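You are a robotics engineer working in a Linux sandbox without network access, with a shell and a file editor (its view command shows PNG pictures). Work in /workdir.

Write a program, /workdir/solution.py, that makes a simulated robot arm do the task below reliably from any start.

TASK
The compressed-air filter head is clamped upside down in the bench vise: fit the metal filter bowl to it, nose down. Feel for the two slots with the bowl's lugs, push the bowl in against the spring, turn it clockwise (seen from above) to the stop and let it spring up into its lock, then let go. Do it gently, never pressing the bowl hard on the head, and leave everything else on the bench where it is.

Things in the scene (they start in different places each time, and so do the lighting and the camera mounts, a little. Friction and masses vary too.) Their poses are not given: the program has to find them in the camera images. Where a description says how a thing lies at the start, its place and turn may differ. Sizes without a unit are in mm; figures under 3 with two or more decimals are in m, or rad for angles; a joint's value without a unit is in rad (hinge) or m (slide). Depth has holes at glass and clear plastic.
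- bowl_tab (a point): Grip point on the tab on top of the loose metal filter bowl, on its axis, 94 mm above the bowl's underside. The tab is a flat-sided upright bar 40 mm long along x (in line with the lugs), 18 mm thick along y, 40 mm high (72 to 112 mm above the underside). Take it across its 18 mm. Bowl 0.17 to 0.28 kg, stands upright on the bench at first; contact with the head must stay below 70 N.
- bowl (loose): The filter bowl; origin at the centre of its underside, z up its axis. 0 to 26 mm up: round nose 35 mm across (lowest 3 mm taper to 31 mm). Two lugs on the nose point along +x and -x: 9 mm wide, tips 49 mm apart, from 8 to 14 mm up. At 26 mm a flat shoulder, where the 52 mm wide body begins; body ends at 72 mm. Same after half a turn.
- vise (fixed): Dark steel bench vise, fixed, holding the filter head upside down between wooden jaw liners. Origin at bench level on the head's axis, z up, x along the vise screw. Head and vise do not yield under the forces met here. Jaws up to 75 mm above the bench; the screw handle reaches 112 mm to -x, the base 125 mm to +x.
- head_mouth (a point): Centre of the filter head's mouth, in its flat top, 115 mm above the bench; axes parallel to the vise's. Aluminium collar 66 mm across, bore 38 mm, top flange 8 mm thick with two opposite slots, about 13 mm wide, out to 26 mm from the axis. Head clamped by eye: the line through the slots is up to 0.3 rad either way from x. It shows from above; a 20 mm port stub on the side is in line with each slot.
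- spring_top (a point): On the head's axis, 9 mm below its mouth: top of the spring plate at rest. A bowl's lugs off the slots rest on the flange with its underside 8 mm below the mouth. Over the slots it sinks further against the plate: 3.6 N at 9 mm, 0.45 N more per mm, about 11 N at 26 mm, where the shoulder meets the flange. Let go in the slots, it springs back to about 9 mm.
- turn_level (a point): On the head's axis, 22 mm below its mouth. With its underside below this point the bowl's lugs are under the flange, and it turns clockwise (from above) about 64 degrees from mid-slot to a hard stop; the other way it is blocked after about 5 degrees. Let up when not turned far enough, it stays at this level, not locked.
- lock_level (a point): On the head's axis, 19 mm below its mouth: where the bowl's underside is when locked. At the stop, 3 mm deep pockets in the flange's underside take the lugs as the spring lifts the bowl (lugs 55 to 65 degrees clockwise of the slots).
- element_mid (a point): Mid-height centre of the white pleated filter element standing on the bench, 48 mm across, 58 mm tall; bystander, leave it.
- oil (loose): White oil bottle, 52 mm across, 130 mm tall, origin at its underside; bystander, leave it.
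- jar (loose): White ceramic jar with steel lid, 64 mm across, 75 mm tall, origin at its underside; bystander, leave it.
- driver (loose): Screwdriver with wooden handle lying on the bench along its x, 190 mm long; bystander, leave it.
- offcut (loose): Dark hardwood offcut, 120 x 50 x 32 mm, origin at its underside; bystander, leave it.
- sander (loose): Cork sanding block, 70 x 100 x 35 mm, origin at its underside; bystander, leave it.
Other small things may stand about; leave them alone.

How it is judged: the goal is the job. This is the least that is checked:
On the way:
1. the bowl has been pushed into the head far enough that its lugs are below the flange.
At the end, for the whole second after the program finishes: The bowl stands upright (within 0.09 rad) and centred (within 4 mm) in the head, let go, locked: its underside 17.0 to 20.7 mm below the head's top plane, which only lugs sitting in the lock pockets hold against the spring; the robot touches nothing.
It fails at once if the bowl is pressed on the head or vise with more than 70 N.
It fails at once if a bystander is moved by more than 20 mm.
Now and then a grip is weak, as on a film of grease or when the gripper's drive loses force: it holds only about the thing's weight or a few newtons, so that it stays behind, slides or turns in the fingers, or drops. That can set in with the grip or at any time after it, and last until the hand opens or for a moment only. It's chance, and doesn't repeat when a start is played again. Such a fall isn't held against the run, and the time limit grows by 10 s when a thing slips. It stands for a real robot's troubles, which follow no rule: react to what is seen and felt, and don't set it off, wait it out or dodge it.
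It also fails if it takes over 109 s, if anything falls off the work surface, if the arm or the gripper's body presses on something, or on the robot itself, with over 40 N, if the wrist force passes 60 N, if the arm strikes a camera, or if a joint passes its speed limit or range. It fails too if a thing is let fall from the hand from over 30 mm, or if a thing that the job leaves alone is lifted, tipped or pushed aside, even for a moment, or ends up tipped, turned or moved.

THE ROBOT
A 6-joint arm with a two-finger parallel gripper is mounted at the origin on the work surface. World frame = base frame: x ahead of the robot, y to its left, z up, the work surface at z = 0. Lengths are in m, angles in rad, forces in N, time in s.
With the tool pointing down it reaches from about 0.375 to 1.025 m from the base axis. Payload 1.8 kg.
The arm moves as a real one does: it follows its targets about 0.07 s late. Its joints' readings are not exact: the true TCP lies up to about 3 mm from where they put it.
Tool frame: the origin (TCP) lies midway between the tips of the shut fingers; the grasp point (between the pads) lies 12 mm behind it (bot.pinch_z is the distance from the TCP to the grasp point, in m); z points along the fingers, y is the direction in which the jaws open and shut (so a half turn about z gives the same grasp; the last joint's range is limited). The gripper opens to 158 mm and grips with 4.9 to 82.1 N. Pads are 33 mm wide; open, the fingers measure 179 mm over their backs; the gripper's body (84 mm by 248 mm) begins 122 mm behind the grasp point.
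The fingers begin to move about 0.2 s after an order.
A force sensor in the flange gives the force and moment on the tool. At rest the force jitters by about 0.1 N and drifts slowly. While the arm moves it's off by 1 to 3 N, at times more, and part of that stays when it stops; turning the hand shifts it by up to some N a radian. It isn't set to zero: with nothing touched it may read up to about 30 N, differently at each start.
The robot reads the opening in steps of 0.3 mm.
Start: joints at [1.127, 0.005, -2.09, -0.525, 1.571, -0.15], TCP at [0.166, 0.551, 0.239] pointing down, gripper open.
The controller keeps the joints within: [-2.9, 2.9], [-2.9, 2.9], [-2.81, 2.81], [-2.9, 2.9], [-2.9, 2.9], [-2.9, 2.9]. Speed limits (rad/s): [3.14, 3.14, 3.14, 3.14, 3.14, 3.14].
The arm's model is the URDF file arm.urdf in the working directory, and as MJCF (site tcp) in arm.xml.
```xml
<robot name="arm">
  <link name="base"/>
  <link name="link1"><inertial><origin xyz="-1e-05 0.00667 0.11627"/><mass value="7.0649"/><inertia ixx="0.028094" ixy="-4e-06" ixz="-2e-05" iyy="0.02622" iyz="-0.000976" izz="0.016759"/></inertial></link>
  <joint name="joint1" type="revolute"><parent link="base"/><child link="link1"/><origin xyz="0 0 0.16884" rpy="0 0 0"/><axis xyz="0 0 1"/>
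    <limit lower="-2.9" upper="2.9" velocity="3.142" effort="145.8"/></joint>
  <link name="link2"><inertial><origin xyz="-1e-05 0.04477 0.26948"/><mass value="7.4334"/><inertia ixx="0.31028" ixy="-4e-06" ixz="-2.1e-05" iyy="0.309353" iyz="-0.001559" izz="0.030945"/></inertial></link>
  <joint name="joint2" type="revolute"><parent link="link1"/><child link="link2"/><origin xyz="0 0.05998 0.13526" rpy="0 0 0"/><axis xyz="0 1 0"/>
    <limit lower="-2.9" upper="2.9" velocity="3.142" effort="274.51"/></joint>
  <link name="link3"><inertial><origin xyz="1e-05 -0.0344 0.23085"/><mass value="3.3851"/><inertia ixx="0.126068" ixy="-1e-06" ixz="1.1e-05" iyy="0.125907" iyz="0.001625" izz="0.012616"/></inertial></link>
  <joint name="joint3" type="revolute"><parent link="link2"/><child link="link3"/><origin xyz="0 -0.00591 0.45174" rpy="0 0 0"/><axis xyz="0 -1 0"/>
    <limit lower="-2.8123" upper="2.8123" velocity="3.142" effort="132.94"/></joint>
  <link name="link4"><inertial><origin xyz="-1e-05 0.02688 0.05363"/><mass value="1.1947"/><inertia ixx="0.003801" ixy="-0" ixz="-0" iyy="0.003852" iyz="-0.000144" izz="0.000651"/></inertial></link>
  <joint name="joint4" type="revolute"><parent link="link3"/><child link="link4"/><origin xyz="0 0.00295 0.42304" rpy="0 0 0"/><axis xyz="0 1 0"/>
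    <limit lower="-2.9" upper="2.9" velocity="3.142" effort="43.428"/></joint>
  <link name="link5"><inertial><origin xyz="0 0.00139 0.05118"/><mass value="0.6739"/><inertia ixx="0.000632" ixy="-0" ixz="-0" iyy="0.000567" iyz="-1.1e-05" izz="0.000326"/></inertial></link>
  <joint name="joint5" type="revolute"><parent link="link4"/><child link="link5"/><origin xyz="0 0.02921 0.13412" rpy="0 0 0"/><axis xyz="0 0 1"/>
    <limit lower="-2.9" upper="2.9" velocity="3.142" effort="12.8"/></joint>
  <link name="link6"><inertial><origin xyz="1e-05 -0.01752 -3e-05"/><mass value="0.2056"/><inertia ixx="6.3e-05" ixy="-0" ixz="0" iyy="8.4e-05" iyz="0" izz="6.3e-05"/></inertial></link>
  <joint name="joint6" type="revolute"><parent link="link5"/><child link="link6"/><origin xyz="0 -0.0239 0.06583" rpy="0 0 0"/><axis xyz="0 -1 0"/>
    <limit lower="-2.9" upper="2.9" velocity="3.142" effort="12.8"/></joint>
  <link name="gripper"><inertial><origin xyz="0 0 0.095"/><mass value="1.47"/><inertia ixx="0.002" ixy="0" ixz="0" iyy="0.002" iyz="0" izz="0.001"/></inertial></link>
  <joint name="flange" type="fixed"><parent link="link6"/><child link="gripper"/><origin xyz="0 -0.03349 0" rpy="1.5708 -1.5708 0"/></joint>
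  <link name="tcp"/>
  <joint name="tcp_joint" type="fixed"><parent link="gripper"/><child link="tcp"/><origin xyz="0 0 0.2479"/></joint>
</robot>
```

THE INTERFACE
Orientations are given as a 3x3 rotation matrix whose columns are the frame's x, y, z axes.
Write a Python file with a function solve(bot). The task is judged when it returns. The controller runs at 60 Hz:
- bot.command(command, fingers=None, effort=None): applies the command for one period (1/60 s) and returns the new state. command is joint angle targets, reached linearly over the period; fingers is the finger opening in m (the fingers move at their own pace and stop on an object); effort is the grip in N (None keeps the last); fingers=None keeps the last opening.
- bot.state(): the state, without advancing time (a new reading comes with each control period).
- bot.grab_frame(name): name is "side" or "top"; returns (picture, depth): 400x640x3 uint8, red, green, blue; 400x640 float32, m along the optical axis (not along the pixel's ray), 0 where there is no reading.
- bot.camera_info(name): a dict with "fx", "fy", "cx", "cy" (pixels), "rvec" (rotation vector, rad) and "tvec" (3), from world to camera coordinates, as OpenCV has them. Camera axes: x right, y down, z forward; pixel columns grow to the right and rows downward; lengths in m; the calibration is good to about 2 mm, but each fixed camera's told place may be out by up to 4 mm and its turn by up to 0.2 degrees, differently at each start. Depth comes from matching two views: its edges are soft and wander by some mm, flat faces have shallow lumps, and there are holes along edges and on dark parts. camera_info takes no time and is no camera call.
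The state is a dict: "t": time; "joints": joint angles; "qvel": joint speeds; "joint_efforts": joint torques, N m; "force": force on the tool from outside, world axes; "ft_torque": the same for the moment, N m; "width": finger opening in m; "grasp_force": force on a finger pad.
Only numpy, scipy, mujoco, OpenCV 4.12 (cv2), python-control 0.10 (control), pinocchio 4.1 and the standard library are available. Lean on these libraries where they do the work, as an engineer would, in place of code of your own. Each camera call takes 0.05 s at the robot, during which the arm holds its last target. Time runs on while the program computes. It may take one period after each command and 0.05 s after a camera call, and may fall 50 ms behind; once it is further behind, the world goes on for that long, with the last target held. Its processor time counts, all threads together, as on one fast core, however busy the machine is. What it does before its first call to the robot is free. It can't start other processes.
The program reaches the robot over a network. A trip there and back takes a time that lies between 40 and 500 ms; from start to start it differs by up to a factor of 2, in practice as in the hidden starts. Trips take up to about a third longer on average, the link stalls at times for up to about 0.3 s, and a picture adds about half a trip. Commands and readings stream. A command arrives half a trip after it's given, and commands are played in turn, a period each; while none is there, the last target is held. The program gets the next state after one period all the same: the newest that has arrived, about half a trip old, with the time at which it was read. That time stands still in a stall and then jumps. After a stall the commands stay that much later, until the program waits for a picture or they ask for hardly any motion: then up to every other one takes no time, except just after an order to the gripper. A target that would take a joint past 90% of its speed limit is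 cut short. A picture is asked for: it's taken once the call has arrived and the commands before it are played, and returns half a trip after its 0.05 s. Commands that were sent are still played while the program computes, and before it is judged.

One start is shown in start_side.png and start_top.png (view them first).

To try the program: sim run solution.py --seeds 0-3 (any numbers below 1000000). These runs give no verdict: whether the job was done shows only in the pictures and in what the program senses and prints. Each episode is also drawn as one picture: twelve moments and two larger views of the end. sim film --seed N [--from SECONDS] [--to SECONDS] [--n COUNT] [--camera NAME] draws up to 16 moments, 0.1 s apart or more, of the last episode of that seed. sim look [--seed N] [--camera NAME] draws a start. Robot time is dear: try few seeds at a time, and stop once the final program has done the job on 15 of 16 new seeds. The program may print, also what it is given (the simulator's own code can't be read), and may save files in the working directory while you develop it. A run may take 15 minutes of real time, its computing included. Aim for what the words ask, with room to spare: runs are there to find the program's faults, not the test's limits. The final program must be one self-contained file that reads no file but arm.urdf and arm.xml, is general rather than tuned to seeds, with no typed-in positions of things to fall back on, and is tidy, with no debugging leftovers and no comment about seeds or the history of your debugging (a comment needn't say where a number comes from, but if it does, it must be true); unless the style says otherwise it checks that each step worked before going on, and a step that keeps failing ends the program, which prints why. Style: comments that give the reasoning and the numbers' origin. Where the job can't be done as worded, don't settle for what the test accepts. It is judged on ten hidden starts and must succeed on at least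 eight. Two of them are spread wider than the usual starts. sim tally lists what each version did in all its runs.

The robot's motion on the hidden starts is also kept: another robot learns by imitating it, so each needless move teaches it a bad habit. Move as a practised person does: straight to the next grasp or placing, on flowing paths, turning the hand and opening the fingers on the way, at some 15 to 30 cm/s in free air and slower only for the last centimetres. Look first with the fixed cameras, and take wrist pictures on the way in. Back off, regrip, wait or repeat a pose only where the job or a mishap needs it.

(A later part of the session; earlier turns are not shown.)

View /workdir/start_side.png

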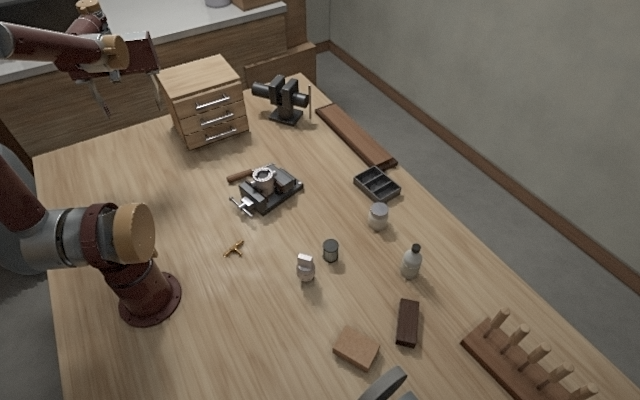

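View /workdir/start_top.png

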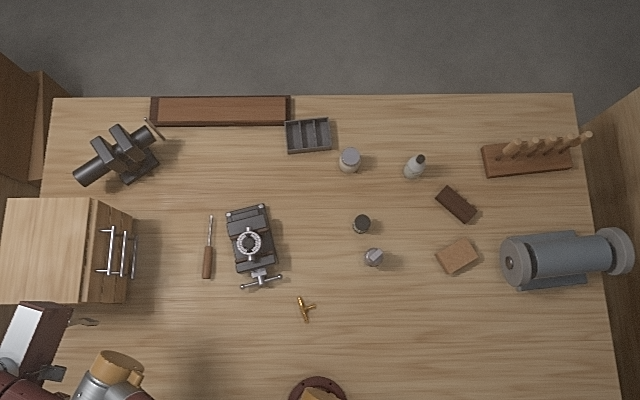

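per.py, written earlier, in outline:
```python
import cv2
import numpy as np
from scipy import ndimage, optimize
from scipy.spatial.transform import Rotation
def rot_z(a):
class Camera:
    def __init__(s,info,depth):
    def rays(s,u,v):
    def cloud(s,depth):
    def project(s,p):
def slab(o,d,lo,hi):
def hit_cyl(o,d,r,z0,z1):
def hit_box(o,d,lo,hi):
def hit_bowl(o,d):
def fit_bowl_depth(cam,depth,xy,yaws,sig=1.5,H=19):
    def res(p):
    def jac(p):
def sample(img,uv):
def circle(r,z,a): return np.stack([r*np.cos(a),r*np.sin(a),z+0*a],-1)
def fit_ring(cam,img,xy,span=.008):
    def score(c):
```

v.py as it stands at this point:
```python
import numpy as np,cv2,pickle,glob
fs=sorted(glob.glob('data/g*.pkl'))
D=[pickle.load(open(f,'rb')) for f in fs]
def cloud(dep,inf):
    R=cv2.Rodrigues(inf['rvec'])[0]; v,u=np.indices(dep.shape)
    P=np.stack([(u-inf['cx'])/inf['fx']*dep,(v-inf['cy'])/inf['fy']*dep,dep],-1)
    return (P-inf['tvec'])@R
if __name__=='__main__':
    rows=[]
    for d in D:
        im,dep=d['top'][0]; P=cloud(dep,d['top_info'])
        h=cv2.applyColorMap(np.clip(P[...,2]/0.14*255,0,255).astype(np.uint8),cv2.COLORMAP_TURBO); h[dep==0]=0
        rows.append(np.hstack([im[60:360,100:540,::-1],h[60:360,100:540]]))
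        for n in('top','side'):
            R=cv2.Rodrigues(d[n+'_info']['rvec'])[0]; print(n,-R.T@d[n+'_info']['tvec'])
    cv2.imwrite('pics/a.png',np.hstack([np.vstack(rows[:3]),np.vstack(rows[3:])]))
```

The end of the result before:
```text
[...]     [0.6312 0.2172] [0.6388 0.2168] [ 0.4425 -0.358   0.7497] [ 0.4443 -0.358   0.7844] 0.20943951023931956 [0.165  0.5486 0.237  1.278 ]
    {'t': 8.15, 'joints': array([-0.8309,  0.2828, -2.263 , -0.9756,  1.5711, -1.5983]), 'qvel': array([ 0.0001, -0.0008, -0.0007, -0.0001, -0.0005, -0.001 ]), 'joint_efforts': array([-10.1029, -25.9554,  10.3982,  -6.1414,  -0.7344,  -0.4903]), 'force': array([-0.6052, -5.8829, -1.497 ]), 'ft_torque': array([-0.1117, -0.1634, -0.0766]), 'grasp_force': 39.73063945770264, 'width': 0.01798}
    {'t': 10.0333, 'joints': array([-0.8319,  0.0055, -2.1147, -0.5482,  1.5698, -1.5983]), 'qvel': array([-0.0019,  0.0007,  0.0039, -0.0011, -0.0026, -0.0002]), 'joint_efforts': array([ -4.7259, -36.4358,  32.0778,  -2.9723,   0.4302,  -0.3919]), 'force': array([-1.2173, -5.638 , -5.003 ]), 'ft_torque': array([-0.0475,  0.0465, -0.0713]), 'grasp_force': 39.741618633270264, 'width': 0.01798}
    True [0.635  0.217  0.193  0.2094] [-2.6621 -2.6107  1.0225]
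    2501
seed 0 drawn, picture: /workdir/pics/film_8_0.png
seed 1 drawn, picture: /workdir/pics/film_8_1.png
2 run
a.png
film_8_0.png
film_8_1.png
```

```bash
cd /workdir; cat > pl.py <<'E'
import numpy as np,cv2,pickle,sys
def plot(series,t,tags,W=1700,H=190):
    ims=[]
    for name,Y in series:
        Y=np.array(Y).reshape(len(t),-1); im=np.full((H,W,3),255,np.uint8); lo,hi=Y.min(),Y.max()+1e-9
        X=((t-t[0])/(t[-1]-t[0])*(W-70)+65).astype(int)
        for k in range(5):
            v=lo+(hi-lo)*k/4;y=int(H-8-(H-20)*k/4);cv2.line(im,(60,y),(W,y),(220,)*3);cv2.putText(im,'%.2f'%v,(0,y+4),0,.4,(0,0,0))
        for s in range(int(t[0])+1,int(t[-1])+1):
            x=int((s-t[0])/(t[-1]-t[0])*(W-70)+65);cv2.line(im,(x,0),(x,H),(235,)*3);cv2.putText(im,str(s),(x,H-1),0,.33,(0,0,0))
        for i in range(1,len(t)):
            if tags[i]!=tags[i-1]: cv2.line(im,(X[i],0),(X[i],H),(150,)*3); cv2.putText(im,tags[i],(X[i],24),0,.4,(0,0,0))
        for j in range(Y.shape[1]):
            cv2.polylines(im,[np.c_[X,(H-8-(Y[:,j]-lo)/(hi-lo)*(H-20)).astype(int)]],0,[(0,0,220),(0,160,0),(220,0,0),(0,160,200),(160,0,160),(0,0,0)][j],1,cv2.LINE_AA)
        cv2.putText(im,name,(70,11),0,.45,(0,0,0));ims.append(im)
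    return np.vstack(ims)
if __name__=='__main__':
    o=pickle.load(open(sys.argv[1],'rb'));L=o['log']
    t=np.array([l['t'] for l in L]);m=(t>float(sys.argv[2]))&(t<float(sys.argv[3]));L=[l for l,k in zip(L,m) if k];t=t[m]
    g=lambda k:np.array([l[k] for l in L])
    cmd=g('cmd');p=g('p');R=g('R')
    cv2.imwrite(sys.argv[4],plot([('F',g('force')-g('force')[0]),('T',g('ft_torque')-g('ft_torque')[0]),('xy cmd, meas',np.c_[cmd[:,:2]-cmd[0,:2],p[:,:2]-cmd[0,:2]]*1e3),('z cmd, meas',np.c_[cmd[:,2],p[:,2]]*1e3),('q-qcmd mrad',np.clip((g('joints')-g('q'))*1e3,-20,20)),('tilt mrad',R[:,:2,2]*1e3),('eff',g('joint_efforts')-g('joint_efforts')[0])],t,[l['tag'] for l in L]))
E
python3 pl.py data/e1_2500.pkl 13 47 pics/a.png;python3 pl.py data/e1_2501.pkl 13 21 pics/b.png
```

View /workdir/pics/a.png

View /workdir/pics/b.png

View /workdir/pics/film_8_0.png

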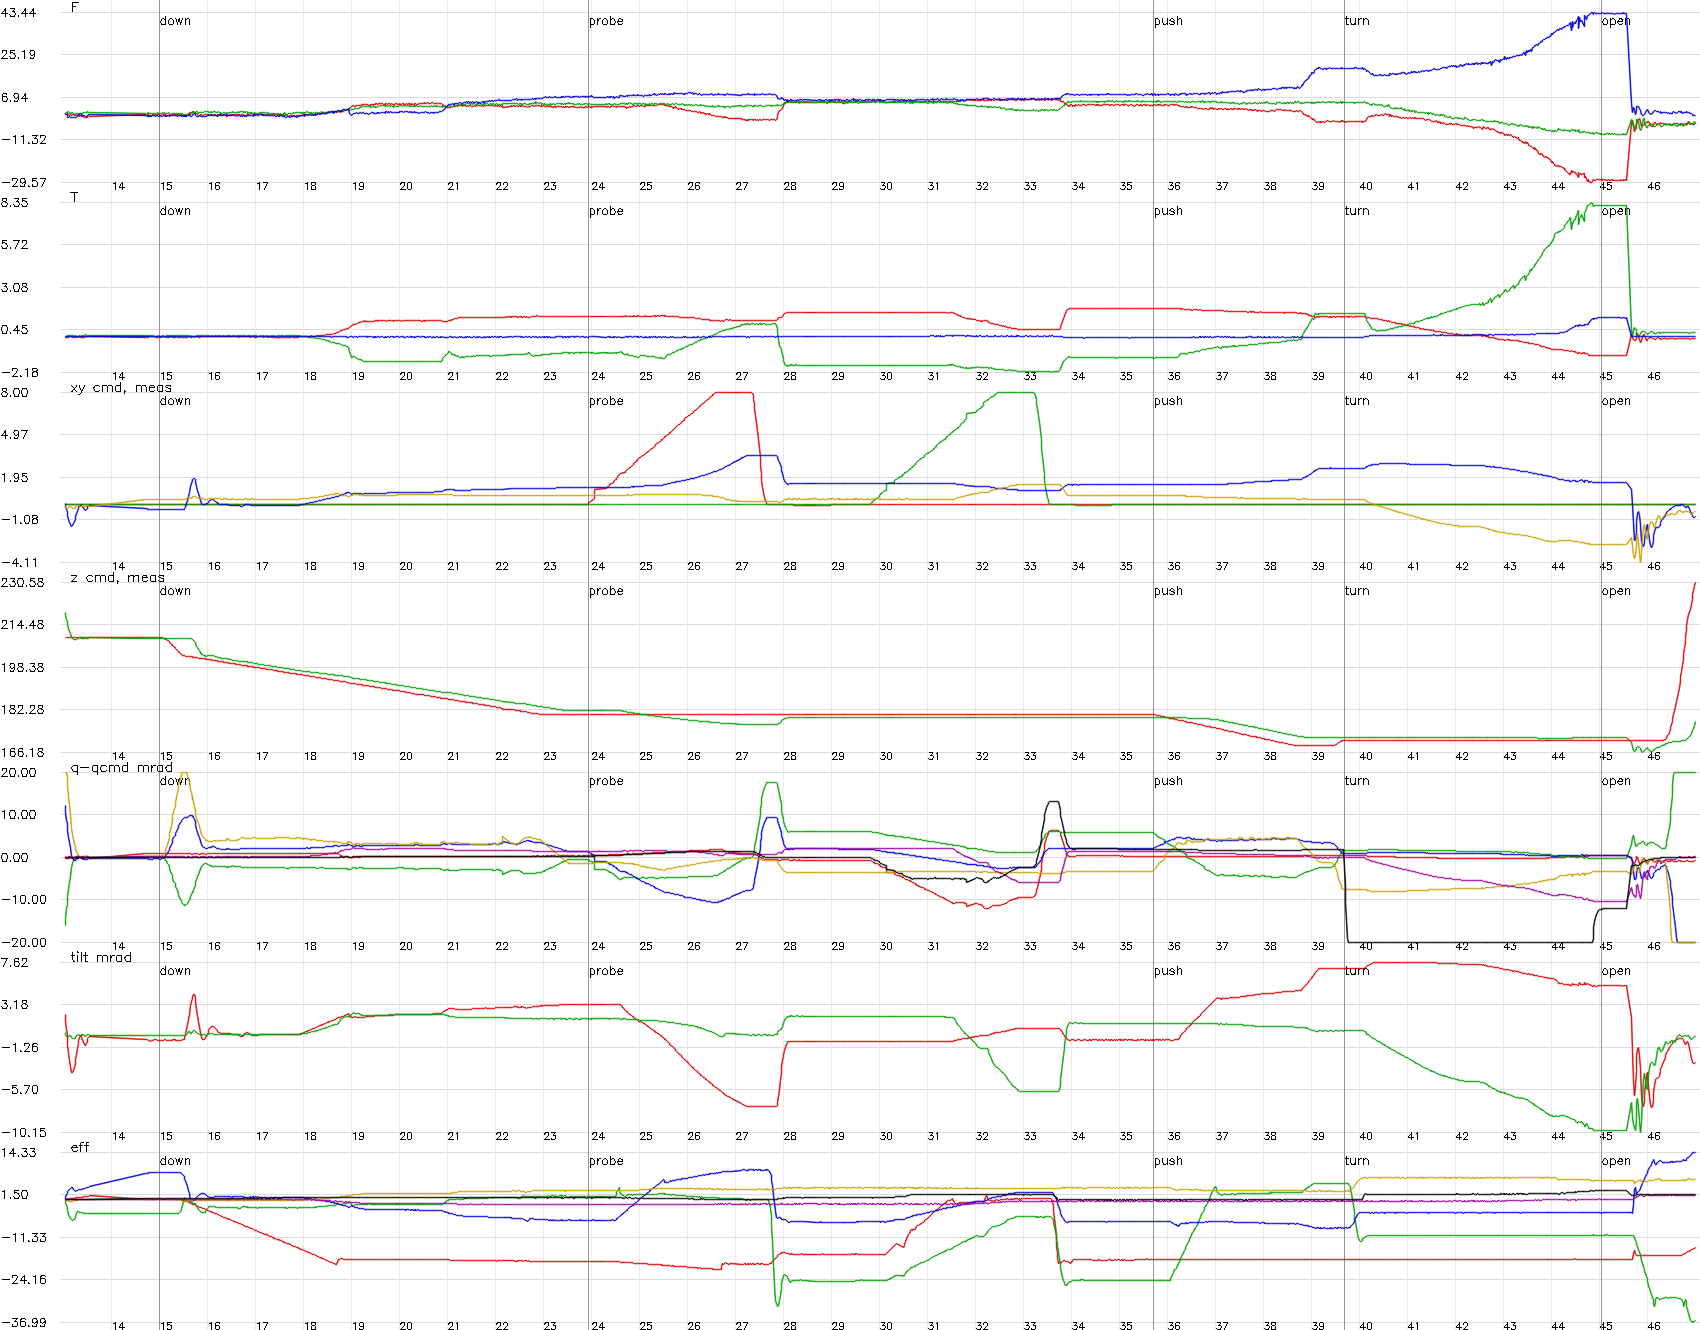

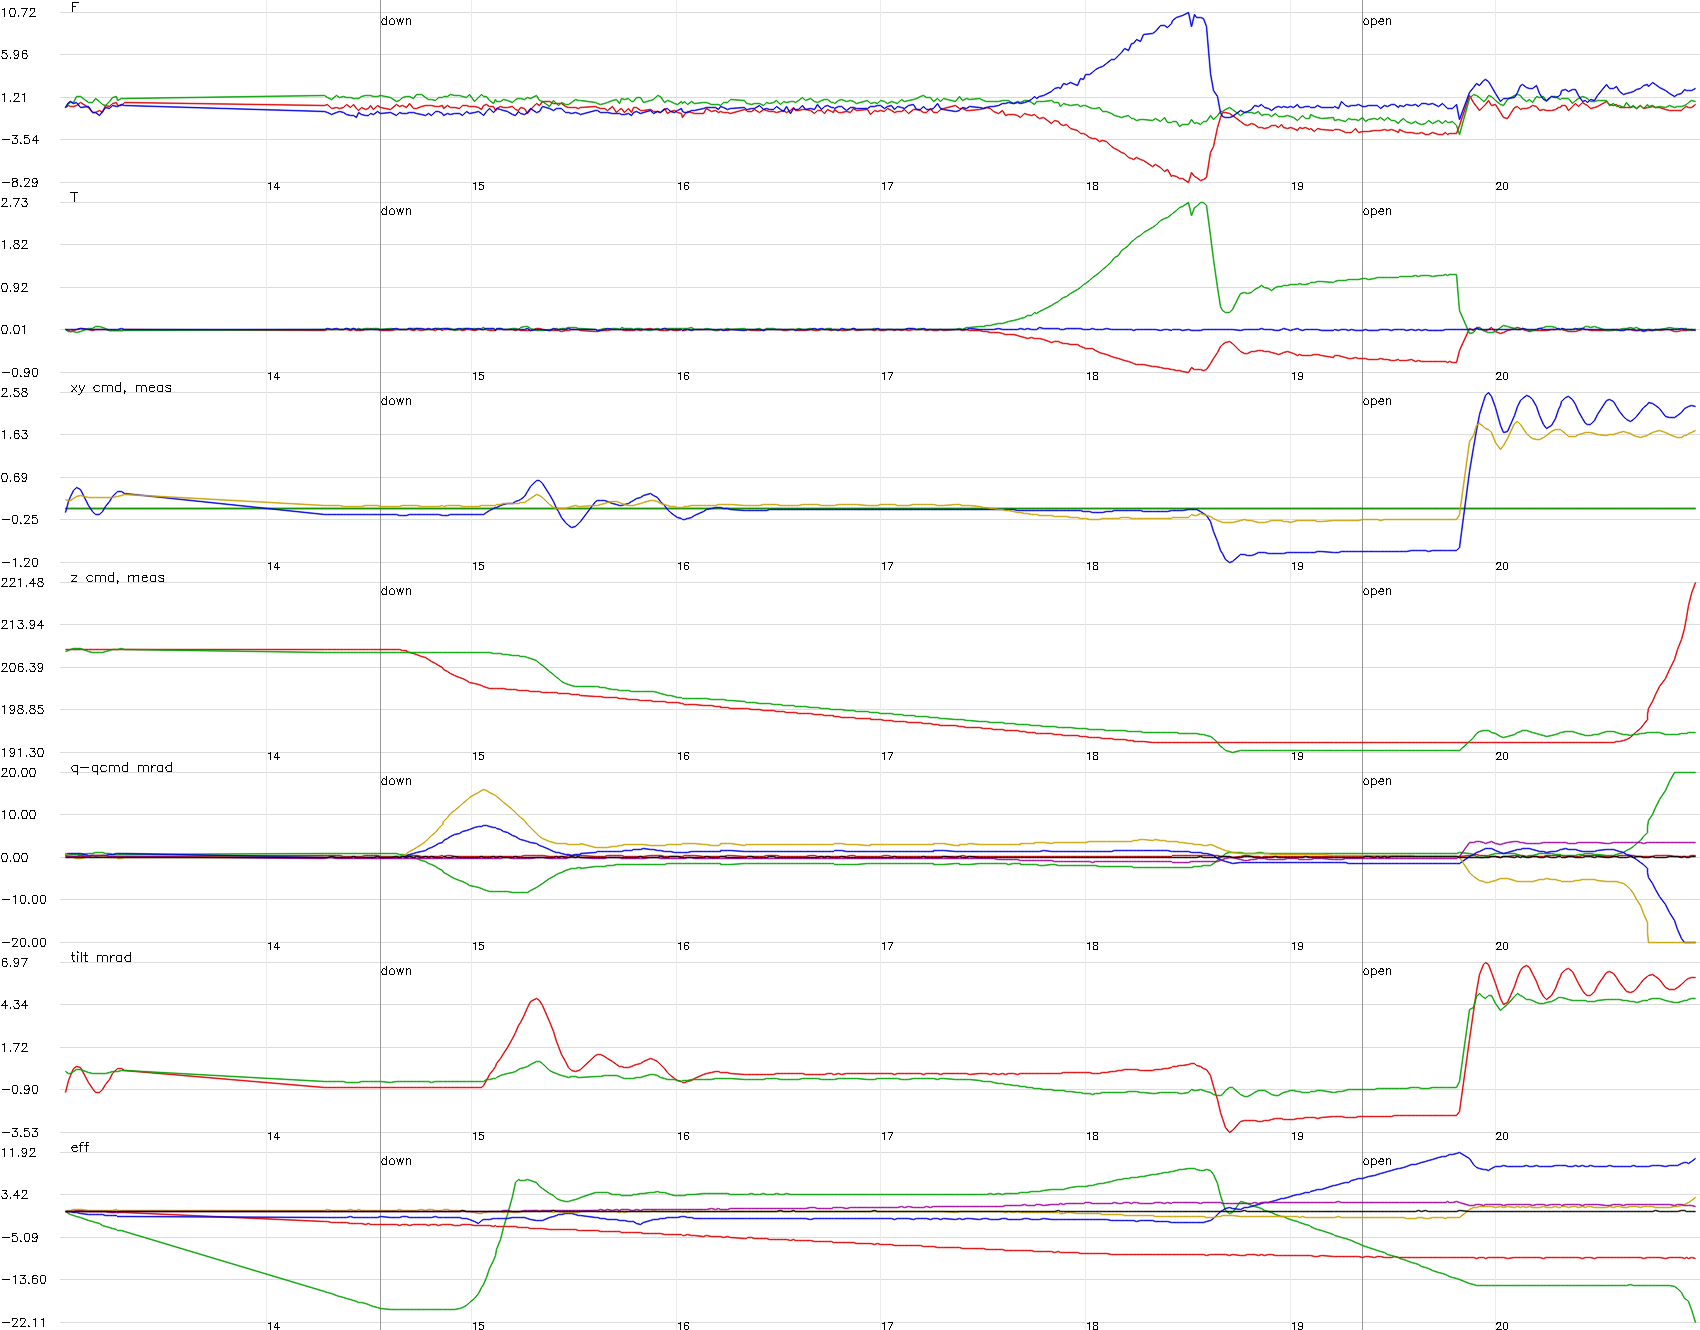

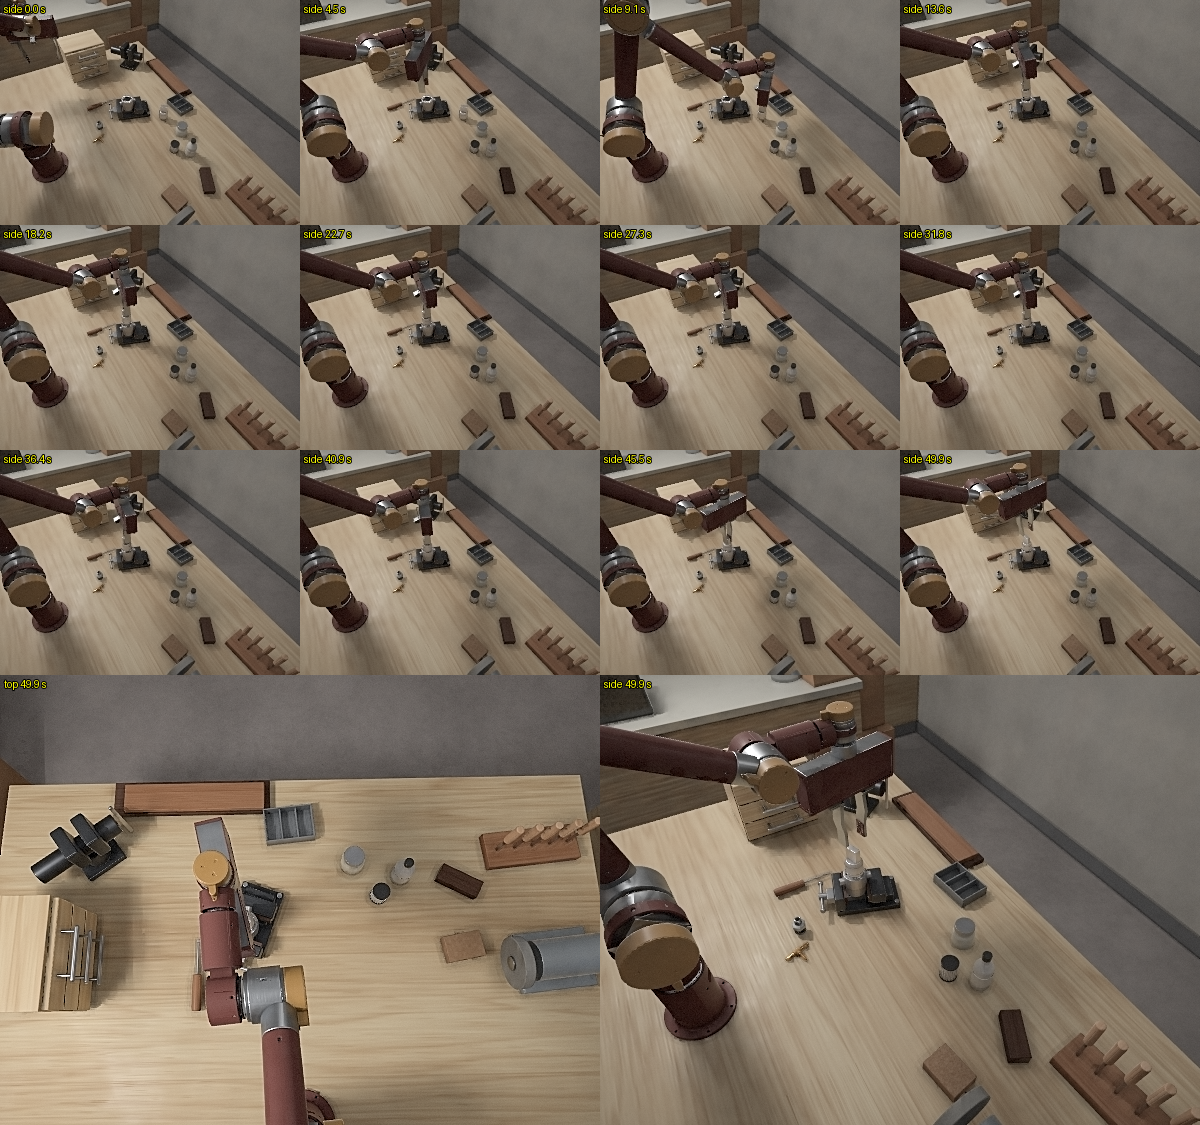

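```bash
cd /workdir; cat > p2.py <<'E'
from pl import *
from per import *
o=pickle.load(open('data/e1_2500.pkl','rb'));L=o['log']
g=lambda k:np.array([l[k] for l in L])
t=g('t');e=(np.roll(g('q'),30,0)-g('joints'))*1e3;eff=g('joint_efforts');m=(t>16)&(t<46.3)
cv2.imwrite('pics/a.png',plot([('j%d err(red) eff(green)'%(j+1),np.c_[np.clip(e[m,j],-12,12),(eff[m,j]-eff[m,j][0])*[.3,.3,.3,1,1,3][j]]) for j in range(6)],t[m],list(g('tag')[m]),H=210))
rows=[]
for f in('data/e1_2500.pkl','data/e1_2501.pkl'):
    o=pickle.load(open(f,'rb'));row=[]
    for k,n in(('hov','side'),('hov','top'),('end','side')):
        cam=Camera(o['info'][n],o['fr'][n][1]); a,b=np.round(cam.project(np.r_[o['h'],.15])).astype(int)
        im,dep=o[k][n];h=cv2.applyColorMap(np.clip((dep-np.median(dep[b-3:b+3,a-3:a+3]))/0.1*127+127,0,255).astype(np.uint8),cv2.COLORMAP_TURBO); h[dep==0]=0
        row+=[cv2.resize(x[b-32:b+32,a-21:a+21],None,fx=7,fy=7,interpolation=i) for x,i in((im[...,::-1],2),(h,0))]
    rows.append(np.hstack(row))
cv2.imwrite('pics/b.png',np.vstack(rows))
E
python3 p2.py
```

View /workdir/pics/a.png

View /workdir/pics/b.png

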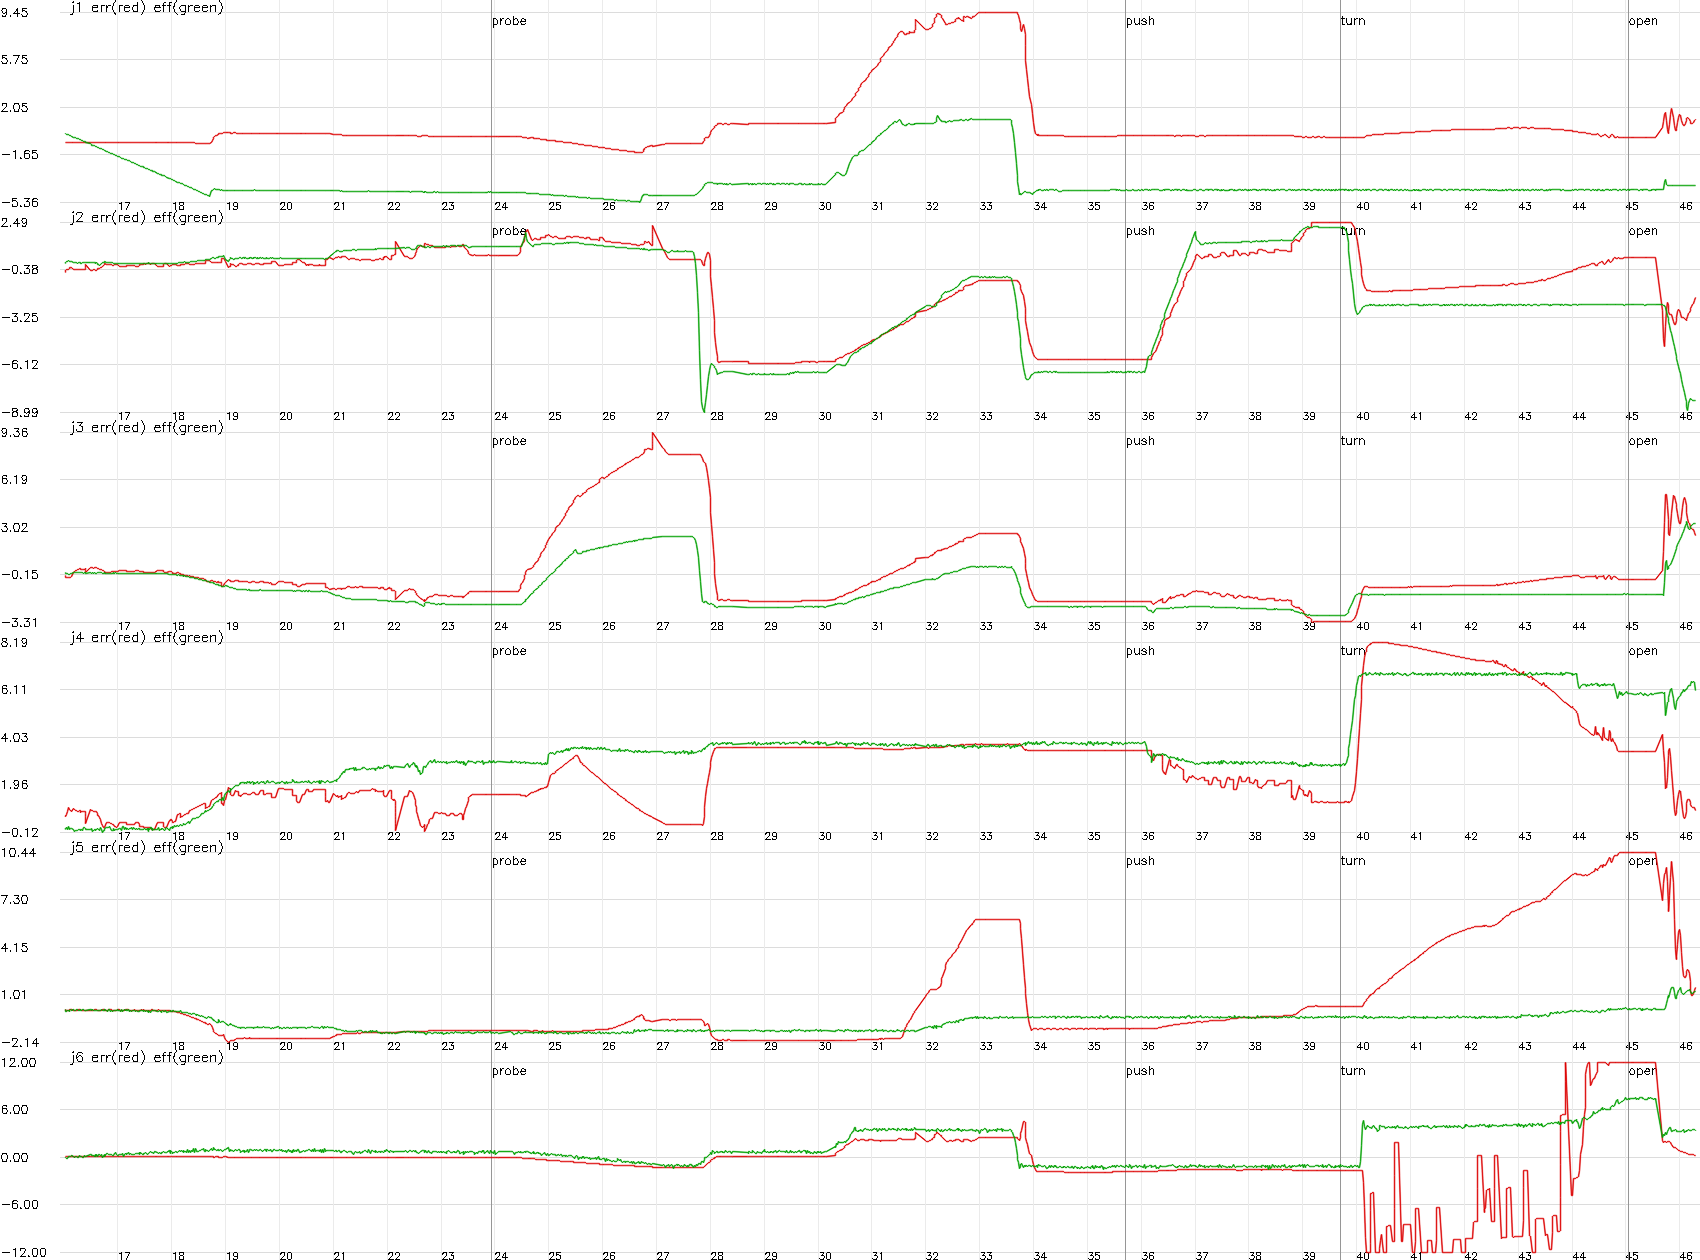

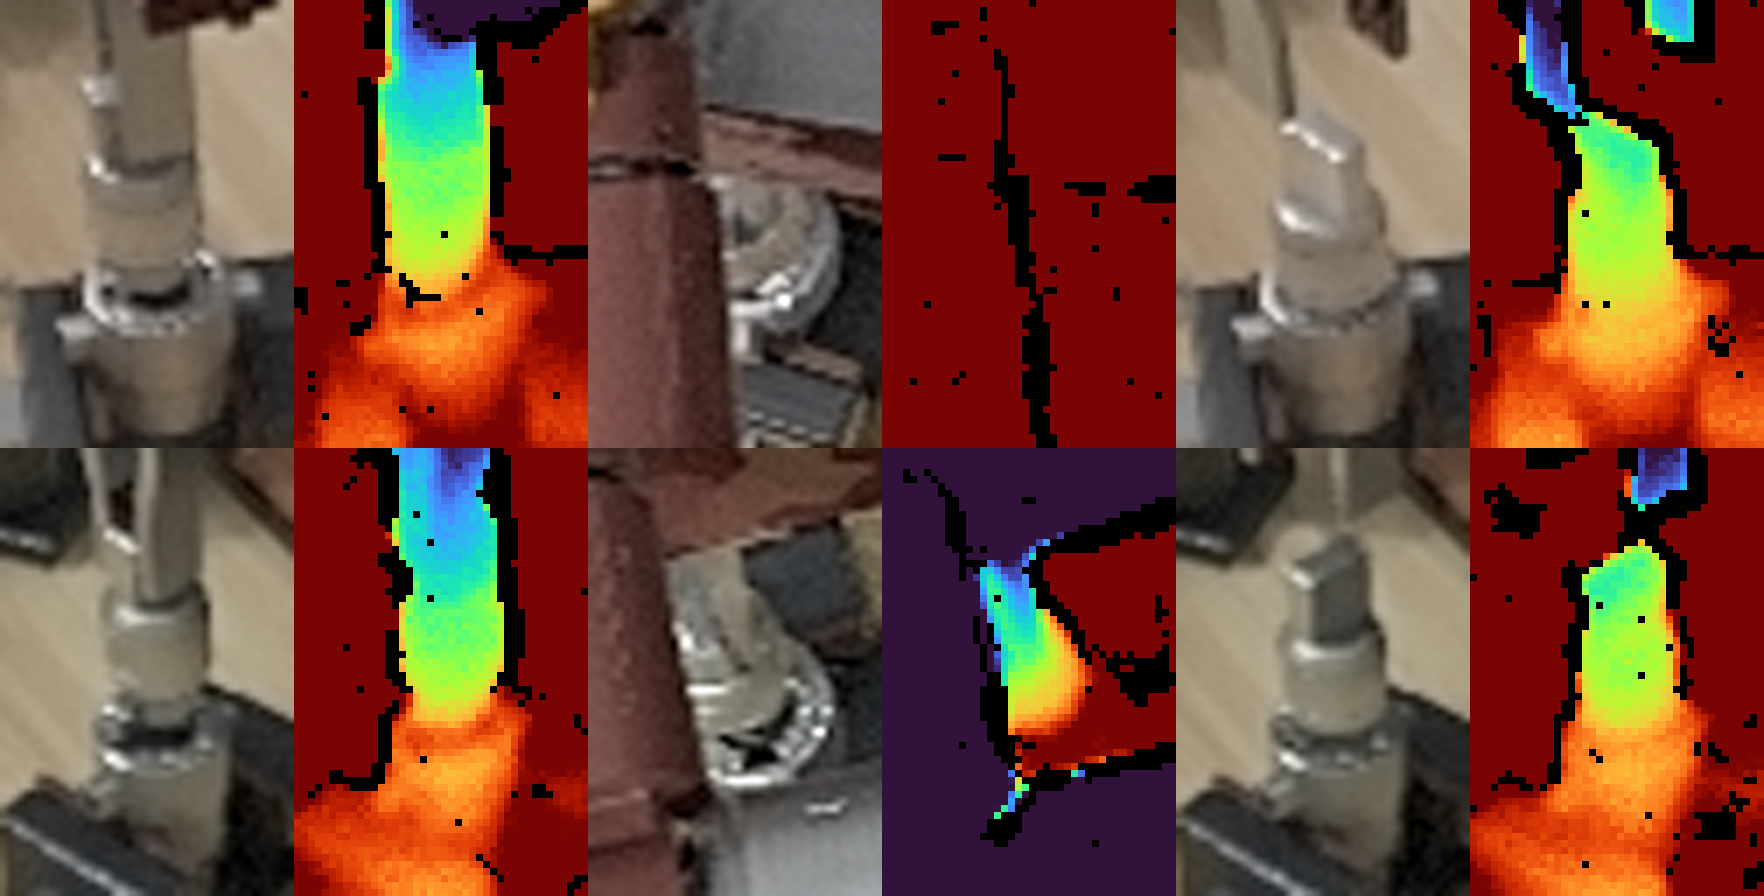

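```bash
cd /workdir; cat > p3.py <<'E'
from pl import *
o=pickle.load(open('data/e1_2500.pkl','rb'));L=o['log']
np.set_printoptions(precision=2,suppress=True,linewidth=200)
i0=o['hov_i']+15;f0=L[i0]['force'];m0=L[i0]['ft_torque']
for l in L[::10]:
    if 38<l['t']<46 : print(round(l['t'],2),np.degrees(np.arctan2(l['R'][1,0],l['R'][0,0])+.1745).round(1),l['p']*1e3,l['force']-f0,l['ft_torque']-m0,l['width'],round(l['grasp_force'],1))
for l in [l for l in L if l['tag']=='grip'][::5]: print(l['t'],l['width'],l['grasp_force'],l['p']*1e3,l['force'])
for l in [l for l in L if l['tag']=='go'][:150:15]: print(l['t'],l['width'])
E
python3 p3.py
cat > v5.py <<'E'
from v import D
from per import *
G=[(.555,-.192,131),(.443,-.358,40),(.551,-.175,150),(.654,-.018,135),(.45,-.214,30),(.488,-.181,92)]
def fit(cam,depth,p,ss,sr,H=19):
    u0,v0=np.round(cam.project(np.r_[p[:2],.06])).astype(int)
    v,u=np.mgrid[v0-H:v0+H,u0-H:u0+H]; obs=depth[v,u]
    vv,uu=np.mgrid[:4*H,:4*H]/2-.25
    d=cam.rays(uu+u0-H,vv+v0-H); floor=-cam.pos[2]/d[...,2]
    def res(p):
        R=rot_z(p[2]); t=np.minimum(hit_bowl((cam.pos-[p[0],p[1],0])@R,d@R),floor).astype(np.float32)
        t=cv2.resize(cv2.bilateralFilter(t,-1 if 0 else 15,sr,2*ss),(2*H,2*H),interpolation=cv2.INTER_AREA)
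        return np.where(obs>0,t-obs,0).ravel().astype(float)
    jac=lambda p:np.stack([(res(p+e)-res(p-e))/(2*e.sum()) for e in np.diag([.001,.001,.06])],1)
    r=optimize.least_squares(res,np.array(p),jac,loss='cauchy',f_scale=.008,x_scale=[.001,.001,.05],max_nfev=8)
    return r.x,np.mean(np.log1p((res(r.x)/.008)**2))
cams={(i,n):Camera(d[n+'_info'],d[n][0][1]) for i,d in enumerate(D) for n in('top','side')}
for ss in(1,1.3,1.6,2):
  for sr in(.03,.06,.1,.2,1):
    out=[]
    for n in('top','side'):
        R=[[fit(cams[i,n],D[i][n][k][1],[g[0],g[1],np.radians(g[2])],ss,sr) for k in range(3)] for i,g in enumerate(G)]
        X=np.array([[r[0] for r in a] for a in R]); out.append(X.mean(1))
        print(ss,sr,n,np.mean([[r[1] for r in a] for a in R]).round(3),(np.sqrt(X.var(1,ddof=1).mean(0))*[1e3,1e3,57]).round(1),end=' | ')
    print(((out[1]-out[0]).mean(0)*[1e3,1e3,57]).round(1))
E
python3 v5.py
```

```text
38.15 -0.1 [501.34 132.96 174.31] [ 1.69  4.02 11.48] [ 1.52 -0.38 -0.03] 0.01798 39.9
38.3 -0.1 [501.38 132.95 173.75] [ 2.3   4.18 11.29] [ 1.51 -0.38 -0.  ] 0.01798 39.9
38.48 -0.1 [501.41 132.95 173.09] [ 2.09  4.07 12.11] [ 1.5  -0.31 -0.01] 0.01798 39.9
38.64 -0.1 [501.43 132.95 172.46] [ 1.63  4.49 11.9 ] [ 1.49 -0.26 -0.03] 0.01798 39.9
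38.78 -0.1 [501.47 132.94 171.94] [ 1.83  4.11 12.32] [ 1.49 -0.22 -0.03] 0.01798 39.9
38.98 -0.1 [501.84 132.91 171.79] [-1.32  4.25 17.37] [ 1.33  0.87 -0.06] 0.01798 39.9
39.14 -0.1 [502.23 132.88 171.72] [-2.9   4.58 20.76] [ 1.23  1.42 -0.04] 0.01798 39.9
39.32 -0.1 [502.26 132.88 171.71] [-3.    4.28 20.48] [ 1.25  1.38 -0.04] 0.01798 39.9
39.48 -0.1 [502.26 132.88 171.71] [-2.82  4.55 20.56] [ 1.25  1.38 -0.02] 0.01798 39.9
39.63 -0.1 [502.26 132.88 171.71] [-2.87  4.37 20.46] [ 1.24  1.39 -0.02] 0.01798 39.9
39.78 -0.1 [502.26 132.88 171.71] [-2.97  4.29 20.25] [ 1.24  1.37 -0.04] 0.01798 39.9
39.98 -0.1 [502.26 132.88 171.71] [-2.75  4.33 20.31] [ 1.25  1.38 -0.03] 0.01798 39.9
40.14 -0.4 [502.32 132.81 171.73] [-1.95  3.96 19.63] [1.21 1.1  0.01] 0.01798 39.9
40.26 -1.9 [502.5  132.61 171.79] [-0.39  3.39 17.94] [1.15 0.44 0.06] 0.01798 39.9
40.47 -4.6 [502.56 132.39 171.8 ] [ 0.24  3.6  17.31] [1.07 0.33 0.07] 0.01798 39.9
40.63 -6.9 [502.56 132.2  171.8 ] [-0.52  2.46 18.17] [0.96 0.42 0.08] 0.01798 39.9
40.76 -8.7 [502.56 132.07 171.8 ] [-0.57  2.12 17.9 ] [0.87 0.54 0.08] 0.01798 39.9
40.97 -11.7 [502.56 131.87 171.79] [-1.12  1.12 18.21] [0.75 0.66 0.06] 0.01798 39.9
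41.12 -14.0 [502.55 131.72 171.78] [-1.71  0.95 18.9 ] [0.64 0.8  0.07] 0.01798 39.9
41.32 -16.7 [502.53 131.52 171.77] [-1.5  -0.07 19.35] [0.49 0.98 0.08] 0.01798 39.9
41.48 -19.0 [502.52 131.38 171.77] [-2.39 -0.09 19.51] [0.44 1.13 0.09] 0.01798 39.9
41.65 -21.5 [502.52 131.24 171.77] [-3.38 -1.09 19.79] [0.34 1.3  0.1 ] 0.01798 39.9
41.81 -23.8 [502.49 131.15 171.76] [-3.95 -1.55 20.42] [0.25 1.49 0.09] 0.01798 39.9
41.98 -26.3 [502.47 131.06 171.75] [-4.   -2.39 21.2 ] [0.17 1.65 0.1 ] 0.01798 39.9
42.14 -28.5 [502.46 130.99 171.75] [-4.62 -2.51 21.41] [0.12 1.8  0.1 ] 0.01798 39.9
42.27 -30.3 [502.44 130.96 171.75] [-4.97 -2.86 22.53] [0.12 1.91 0.1 ] 0.01798 39.9
42.46 -33.0 [502.43 130.96 171.74] [-5.31 -3.28 22.02] [0.1  1.96 0.13] 0.01798 39.9
42.61 -35.1 [502.41 130.89 171.71] [-5.6  -3.39 22.87] [0.07 1.97 0.12] 0.01798 39.9
42.79 -37.7 [502.35 130.69 171.66] [-6.11 -3.96 22.91] [-0.03  2.25  0.09] 0.01798 40.0
42.98 -40.5 [502.25 130.55 171.61] [-7.64 -4.42 24.28] [-0.16  2.65  0.14] 0.01798 40.0
43.12 -42.4 [502.2  130.47 171.57] [-8.76 -5.13 24.81] [-0.19  2.84  0.14] 0.01798 40.0
43.33 -45.4 [502.07 130.39 171.53] [-10.13  -5.37  25.78] [-0.29  3.24  0.14] 0.01798 40.1
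43.48 -47.5 [502.   130.33 171.5 ] [-12.18  -5.87  28.06] [-0.35  3.71  0.14] 0.01798 40.1
43.64 -49.9 [501.89 130.2  171.49] [-14.12  -6.51  29.78] [-0.45  4.31  0.17] 0.01798 40.1
43.78 -51.9 [501.79 130.07 171.48] [-16.84  -6.69  32.11] [-0.56  4.93  0.18] 0.01798 40.1
43.88 -53.2 [501.72 129.99 171.48] [-17.89  -7.66  33.1 ] [-0.64  5.42  0.18] 0.01798 40.2
44.12 -56.7 [501.5  129.94 171.47] [-21.9   -7.71  36.91] [-0.78  6.42  0.22] 0.01798 40.3
44.3 -58.3 [501.39 129.98 171.47] [-24.    -7.64  38.56] [-0.82  6.89  0.32] 0.01798 40.3
44.48 -60.6 [501.4  129.9  171.49] [-24.79  -7.43  40.28] [-0.9   7.21  0.64] 0.01798 40.6
44.6 -62.4 [501.41 129.84 171.53] [-25.13  -8.58  40.61] [-1.01  7.35  0.71] 0.01798 40.8
44.78 -64.9 [501.27 129.74 171.58] [-28.44  -8.4   43.11] [-1.12  8.1   0.85] 0.01829 41.3
44.98 -66.3 [501.27 129.68 171.6 ] [-27.92  -8.95  43.88] [-1.16  8.07  1.17] 0.0186 41.6
45.09 -66.4 [501.27 129.69 171.6 ] [-27.95  -9.23  44.01] [-1.17  8.07  1.17] 0.0186 41.6
45.32 -66.4 [501.27 129.68 171.6 ] [-28.    -9.    43.69] [-1.16  8.08  1.18] 0.0186 41.6
45.48 -66.4 [501.27 129.68 171.6 ] [-28.15  -9.24  44.12] [-1.16  8.08  1.18] 0.0186 41.6
45.56 -66.4 [501.27 129.69 171.6 ] [-28.05  -9.31  44.04] [-1.16  8.08  1.18] 0.0186 41.6
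45.8 -67.0 [499.   130.44 168.36] [-2.51 -2.94  4.14] [0.23 0.05 0.03] 0.04681 0.0
45.98 -67.1 [498.   130.22 167.56] [-3.33 -6.32  2.3 ] [-0.2   0.15  0.02] 0.04991 0.0
6.8417 0.04991 0.0 [654.55 -19.4  101.64] [ 6.52 -3.77 -8.69]
6.9417 0.04991 0.0 [654.42 -19.46  92.3 ] [ 6.2  -3.73 -8.57]
7.025 0.04991 0.0 [654.44 -19.41  86.84] [ 6.52 -4.16 -9.36]
7.1 0.04991 0.0 [654.53 -19.48  83.87] [ 6.27 -3.15 -8.48]
7.1583 0.04991 0.0 [654.55 -19.47  82.84] [ 6.16 -3.2  -8.15]
7.275 0.04991 0.0 [655.21 -19.57  82.89] [ 6.65 -3.39 -8.74]
7.3417 0.04991 0.0 [655.27 -19.53  82.94] [ 6.7  -3.73 -8.53]
7.4333 0.0465 0.0 [655.16 -19.53  82.84] [ 6.54 -3.72 -8.58]
7.525 0.02449 0.36837044721323764 [655.24 -19.54  82.94] [ 6.64 -4.11 -8.76]
7.6083 0.01798 39.851866364479065 [655.2  -19.6   82.94] [ 6.84 -3.62 -8.93]
7.7 0.01798 39.85266923904419 [655.19 -19.69  82.93] [ 6.84 -3.28 -7.41]
7.7667 0.01798 39.852869510650635 [655.18 -19.71  82.92] [ 7.1  -3.11 -7.56]
7.8417 0.01798 39.85341131687164 [655.18 -19.73  82.92] [ 7.19 -3.03 -7.55]
7.9333 0.01798 39.85446631908417 [655.18 -19.73  82.93] [ 7.37 -2.92 -7.62]
8.025 0.01798 39.853236079216 [655.17 -19.73  82.92] [ 7.23 -3.24 -7.37]
8.1083 0.01798 39.85400319099426 [655.17 -19.74  82.93] [ 7.48 -3.03 -7.59]
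8.1917 0.01798 39.85507428646088 [655.17 -19.73  82.92] [ 7.37 -2.87 -7.09]
8.2667 0.01798 39.85477924346924 [655.17 -19.73  82.93] [ 7.22 -2.67 -7.32]
1.1583 0.15779
1.375 0.15779
1.625 0.15779
1.9083 0.10075
2.15 0.05115
2.3833 0.04991
2.6417 0.04991
2.8583 0.04991
3.15 0.04991
3.3833 0.04991
1 0.03 top 0.356 [0.5 0.9 2.9] | 1 0.03 side 0.359 [0.6 0.6 5.8] | [-0.4  2.2  0.6]
1 0.06 top 0.322 [0.5 0.9 3.1] | 1 0.06 side 0.322 [0.7 0.7 4.9] | [-0.4  2.5  0.6]
1 0.1 top 0.311 [0.6 0.8 2.9] | 1 0.1 side 0.3 [0.7 0.5 2.6] | [-0.6  2.1 -0.6]
1 0.2 top 0.306 [0.7 0.8 2.3] | 1 0.2 side 0.29 [0.7 0.5 2.5] | [-0.8  1.9  0.4]
1 1 top 0.306 [0.7 0.8 2.2] | 1 1 side 0.292 [0.7 0.5 2.8] | [-0.8  1.8  1.3]
1.3 0.03 top 0.352 [0.5 1.  2.8] | 1.3 0.03 side 0.356 [0.7 0.6 4.2] | [-0.4  2.2  0.8]
1.3 0.06 top 0.31 [0.6 0.9 2.8] | 1.3 0.06 side 0.315 [0.7 0.6 5.2] | [-0.4  2.3 -0. ]
1.3 0.1 top 0.301 [0.6 0.8 2.7] | 1.3 0.1 side 0.292 [0.8 0.6 2.2] | [-0.7  1.9  0.1]
1.3 0.2 top 0.301 [0.7 0.9 2.8] | 1.3 0.2 side 0.293 [0.8 0.5 2.9] | [-0.8  1.7  0.8]
1.3 1 top 0.302 [0.7 0.9 2.7] | 1.3 1 side 0.304 [0.7 0.6 1.7] | [-0.8  1.6  0.8]
1.6 0.03 top 0.35 [0.6 0.9 3.1] | 1.6 0.03 side 0.357 [0.7 0.6 3.2] | [-0.3  2.1  1.6]
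1.6 0.06 top 0.306 [0.5 0.9 3.4] | 1.6 0.06 side 0.312 [0.7 0.8 3. ] | [-0.5  2.3  0.8]
1.6 0.1 top 0.3 [0.6 0.9 3. ] | 1.6 0.1 side 0.294 [0.7 0.6 2.8] | [-0.6  1.7  0.8]
1.6 0.2 top 0.305 [0.7 0.9 3. ] | 1.6 0.2 side 0.31 [0.7 0.6 2.3] | [-0.8  1.5  1.1]
1.6 1 top 0.309 [0.7 0.9 3.2] | 1.6 1 side 0.329 [0.7 0.6 1.7] | [-0.8  1.5  1.3]
2 0.03 top 0.35 [0.6 0.9 4.2] | 2 0.03 side 0.359 [0.8 0.6 3. ] | [-0.5  2.1  2.1]
2 0.06 top 0.304 [0.5 0.8 3.6] | 2 0.06 side 0.312 [0.7 0.6 5.4] | [-0.6  2.1 -0.8]
2 0.1 top 0.303 [0.6 0.9 3.2] | 2 0.1 side 0.299 [0.7 0.6 2.2] | [-0.8  1.6  0.5]
2 0.2 top 0.314 [0.6 0.8 3.3] | 2 0.2 side 0.33 [0.7 0.6 2.5] | [-0.8  1.4  1. ]
2 1 top 0.321 [0.6 0.8 3.5] | 2 1 side 0.354 [0.7 0.6 2.1] | [-0.8  1.4  1.3]
```

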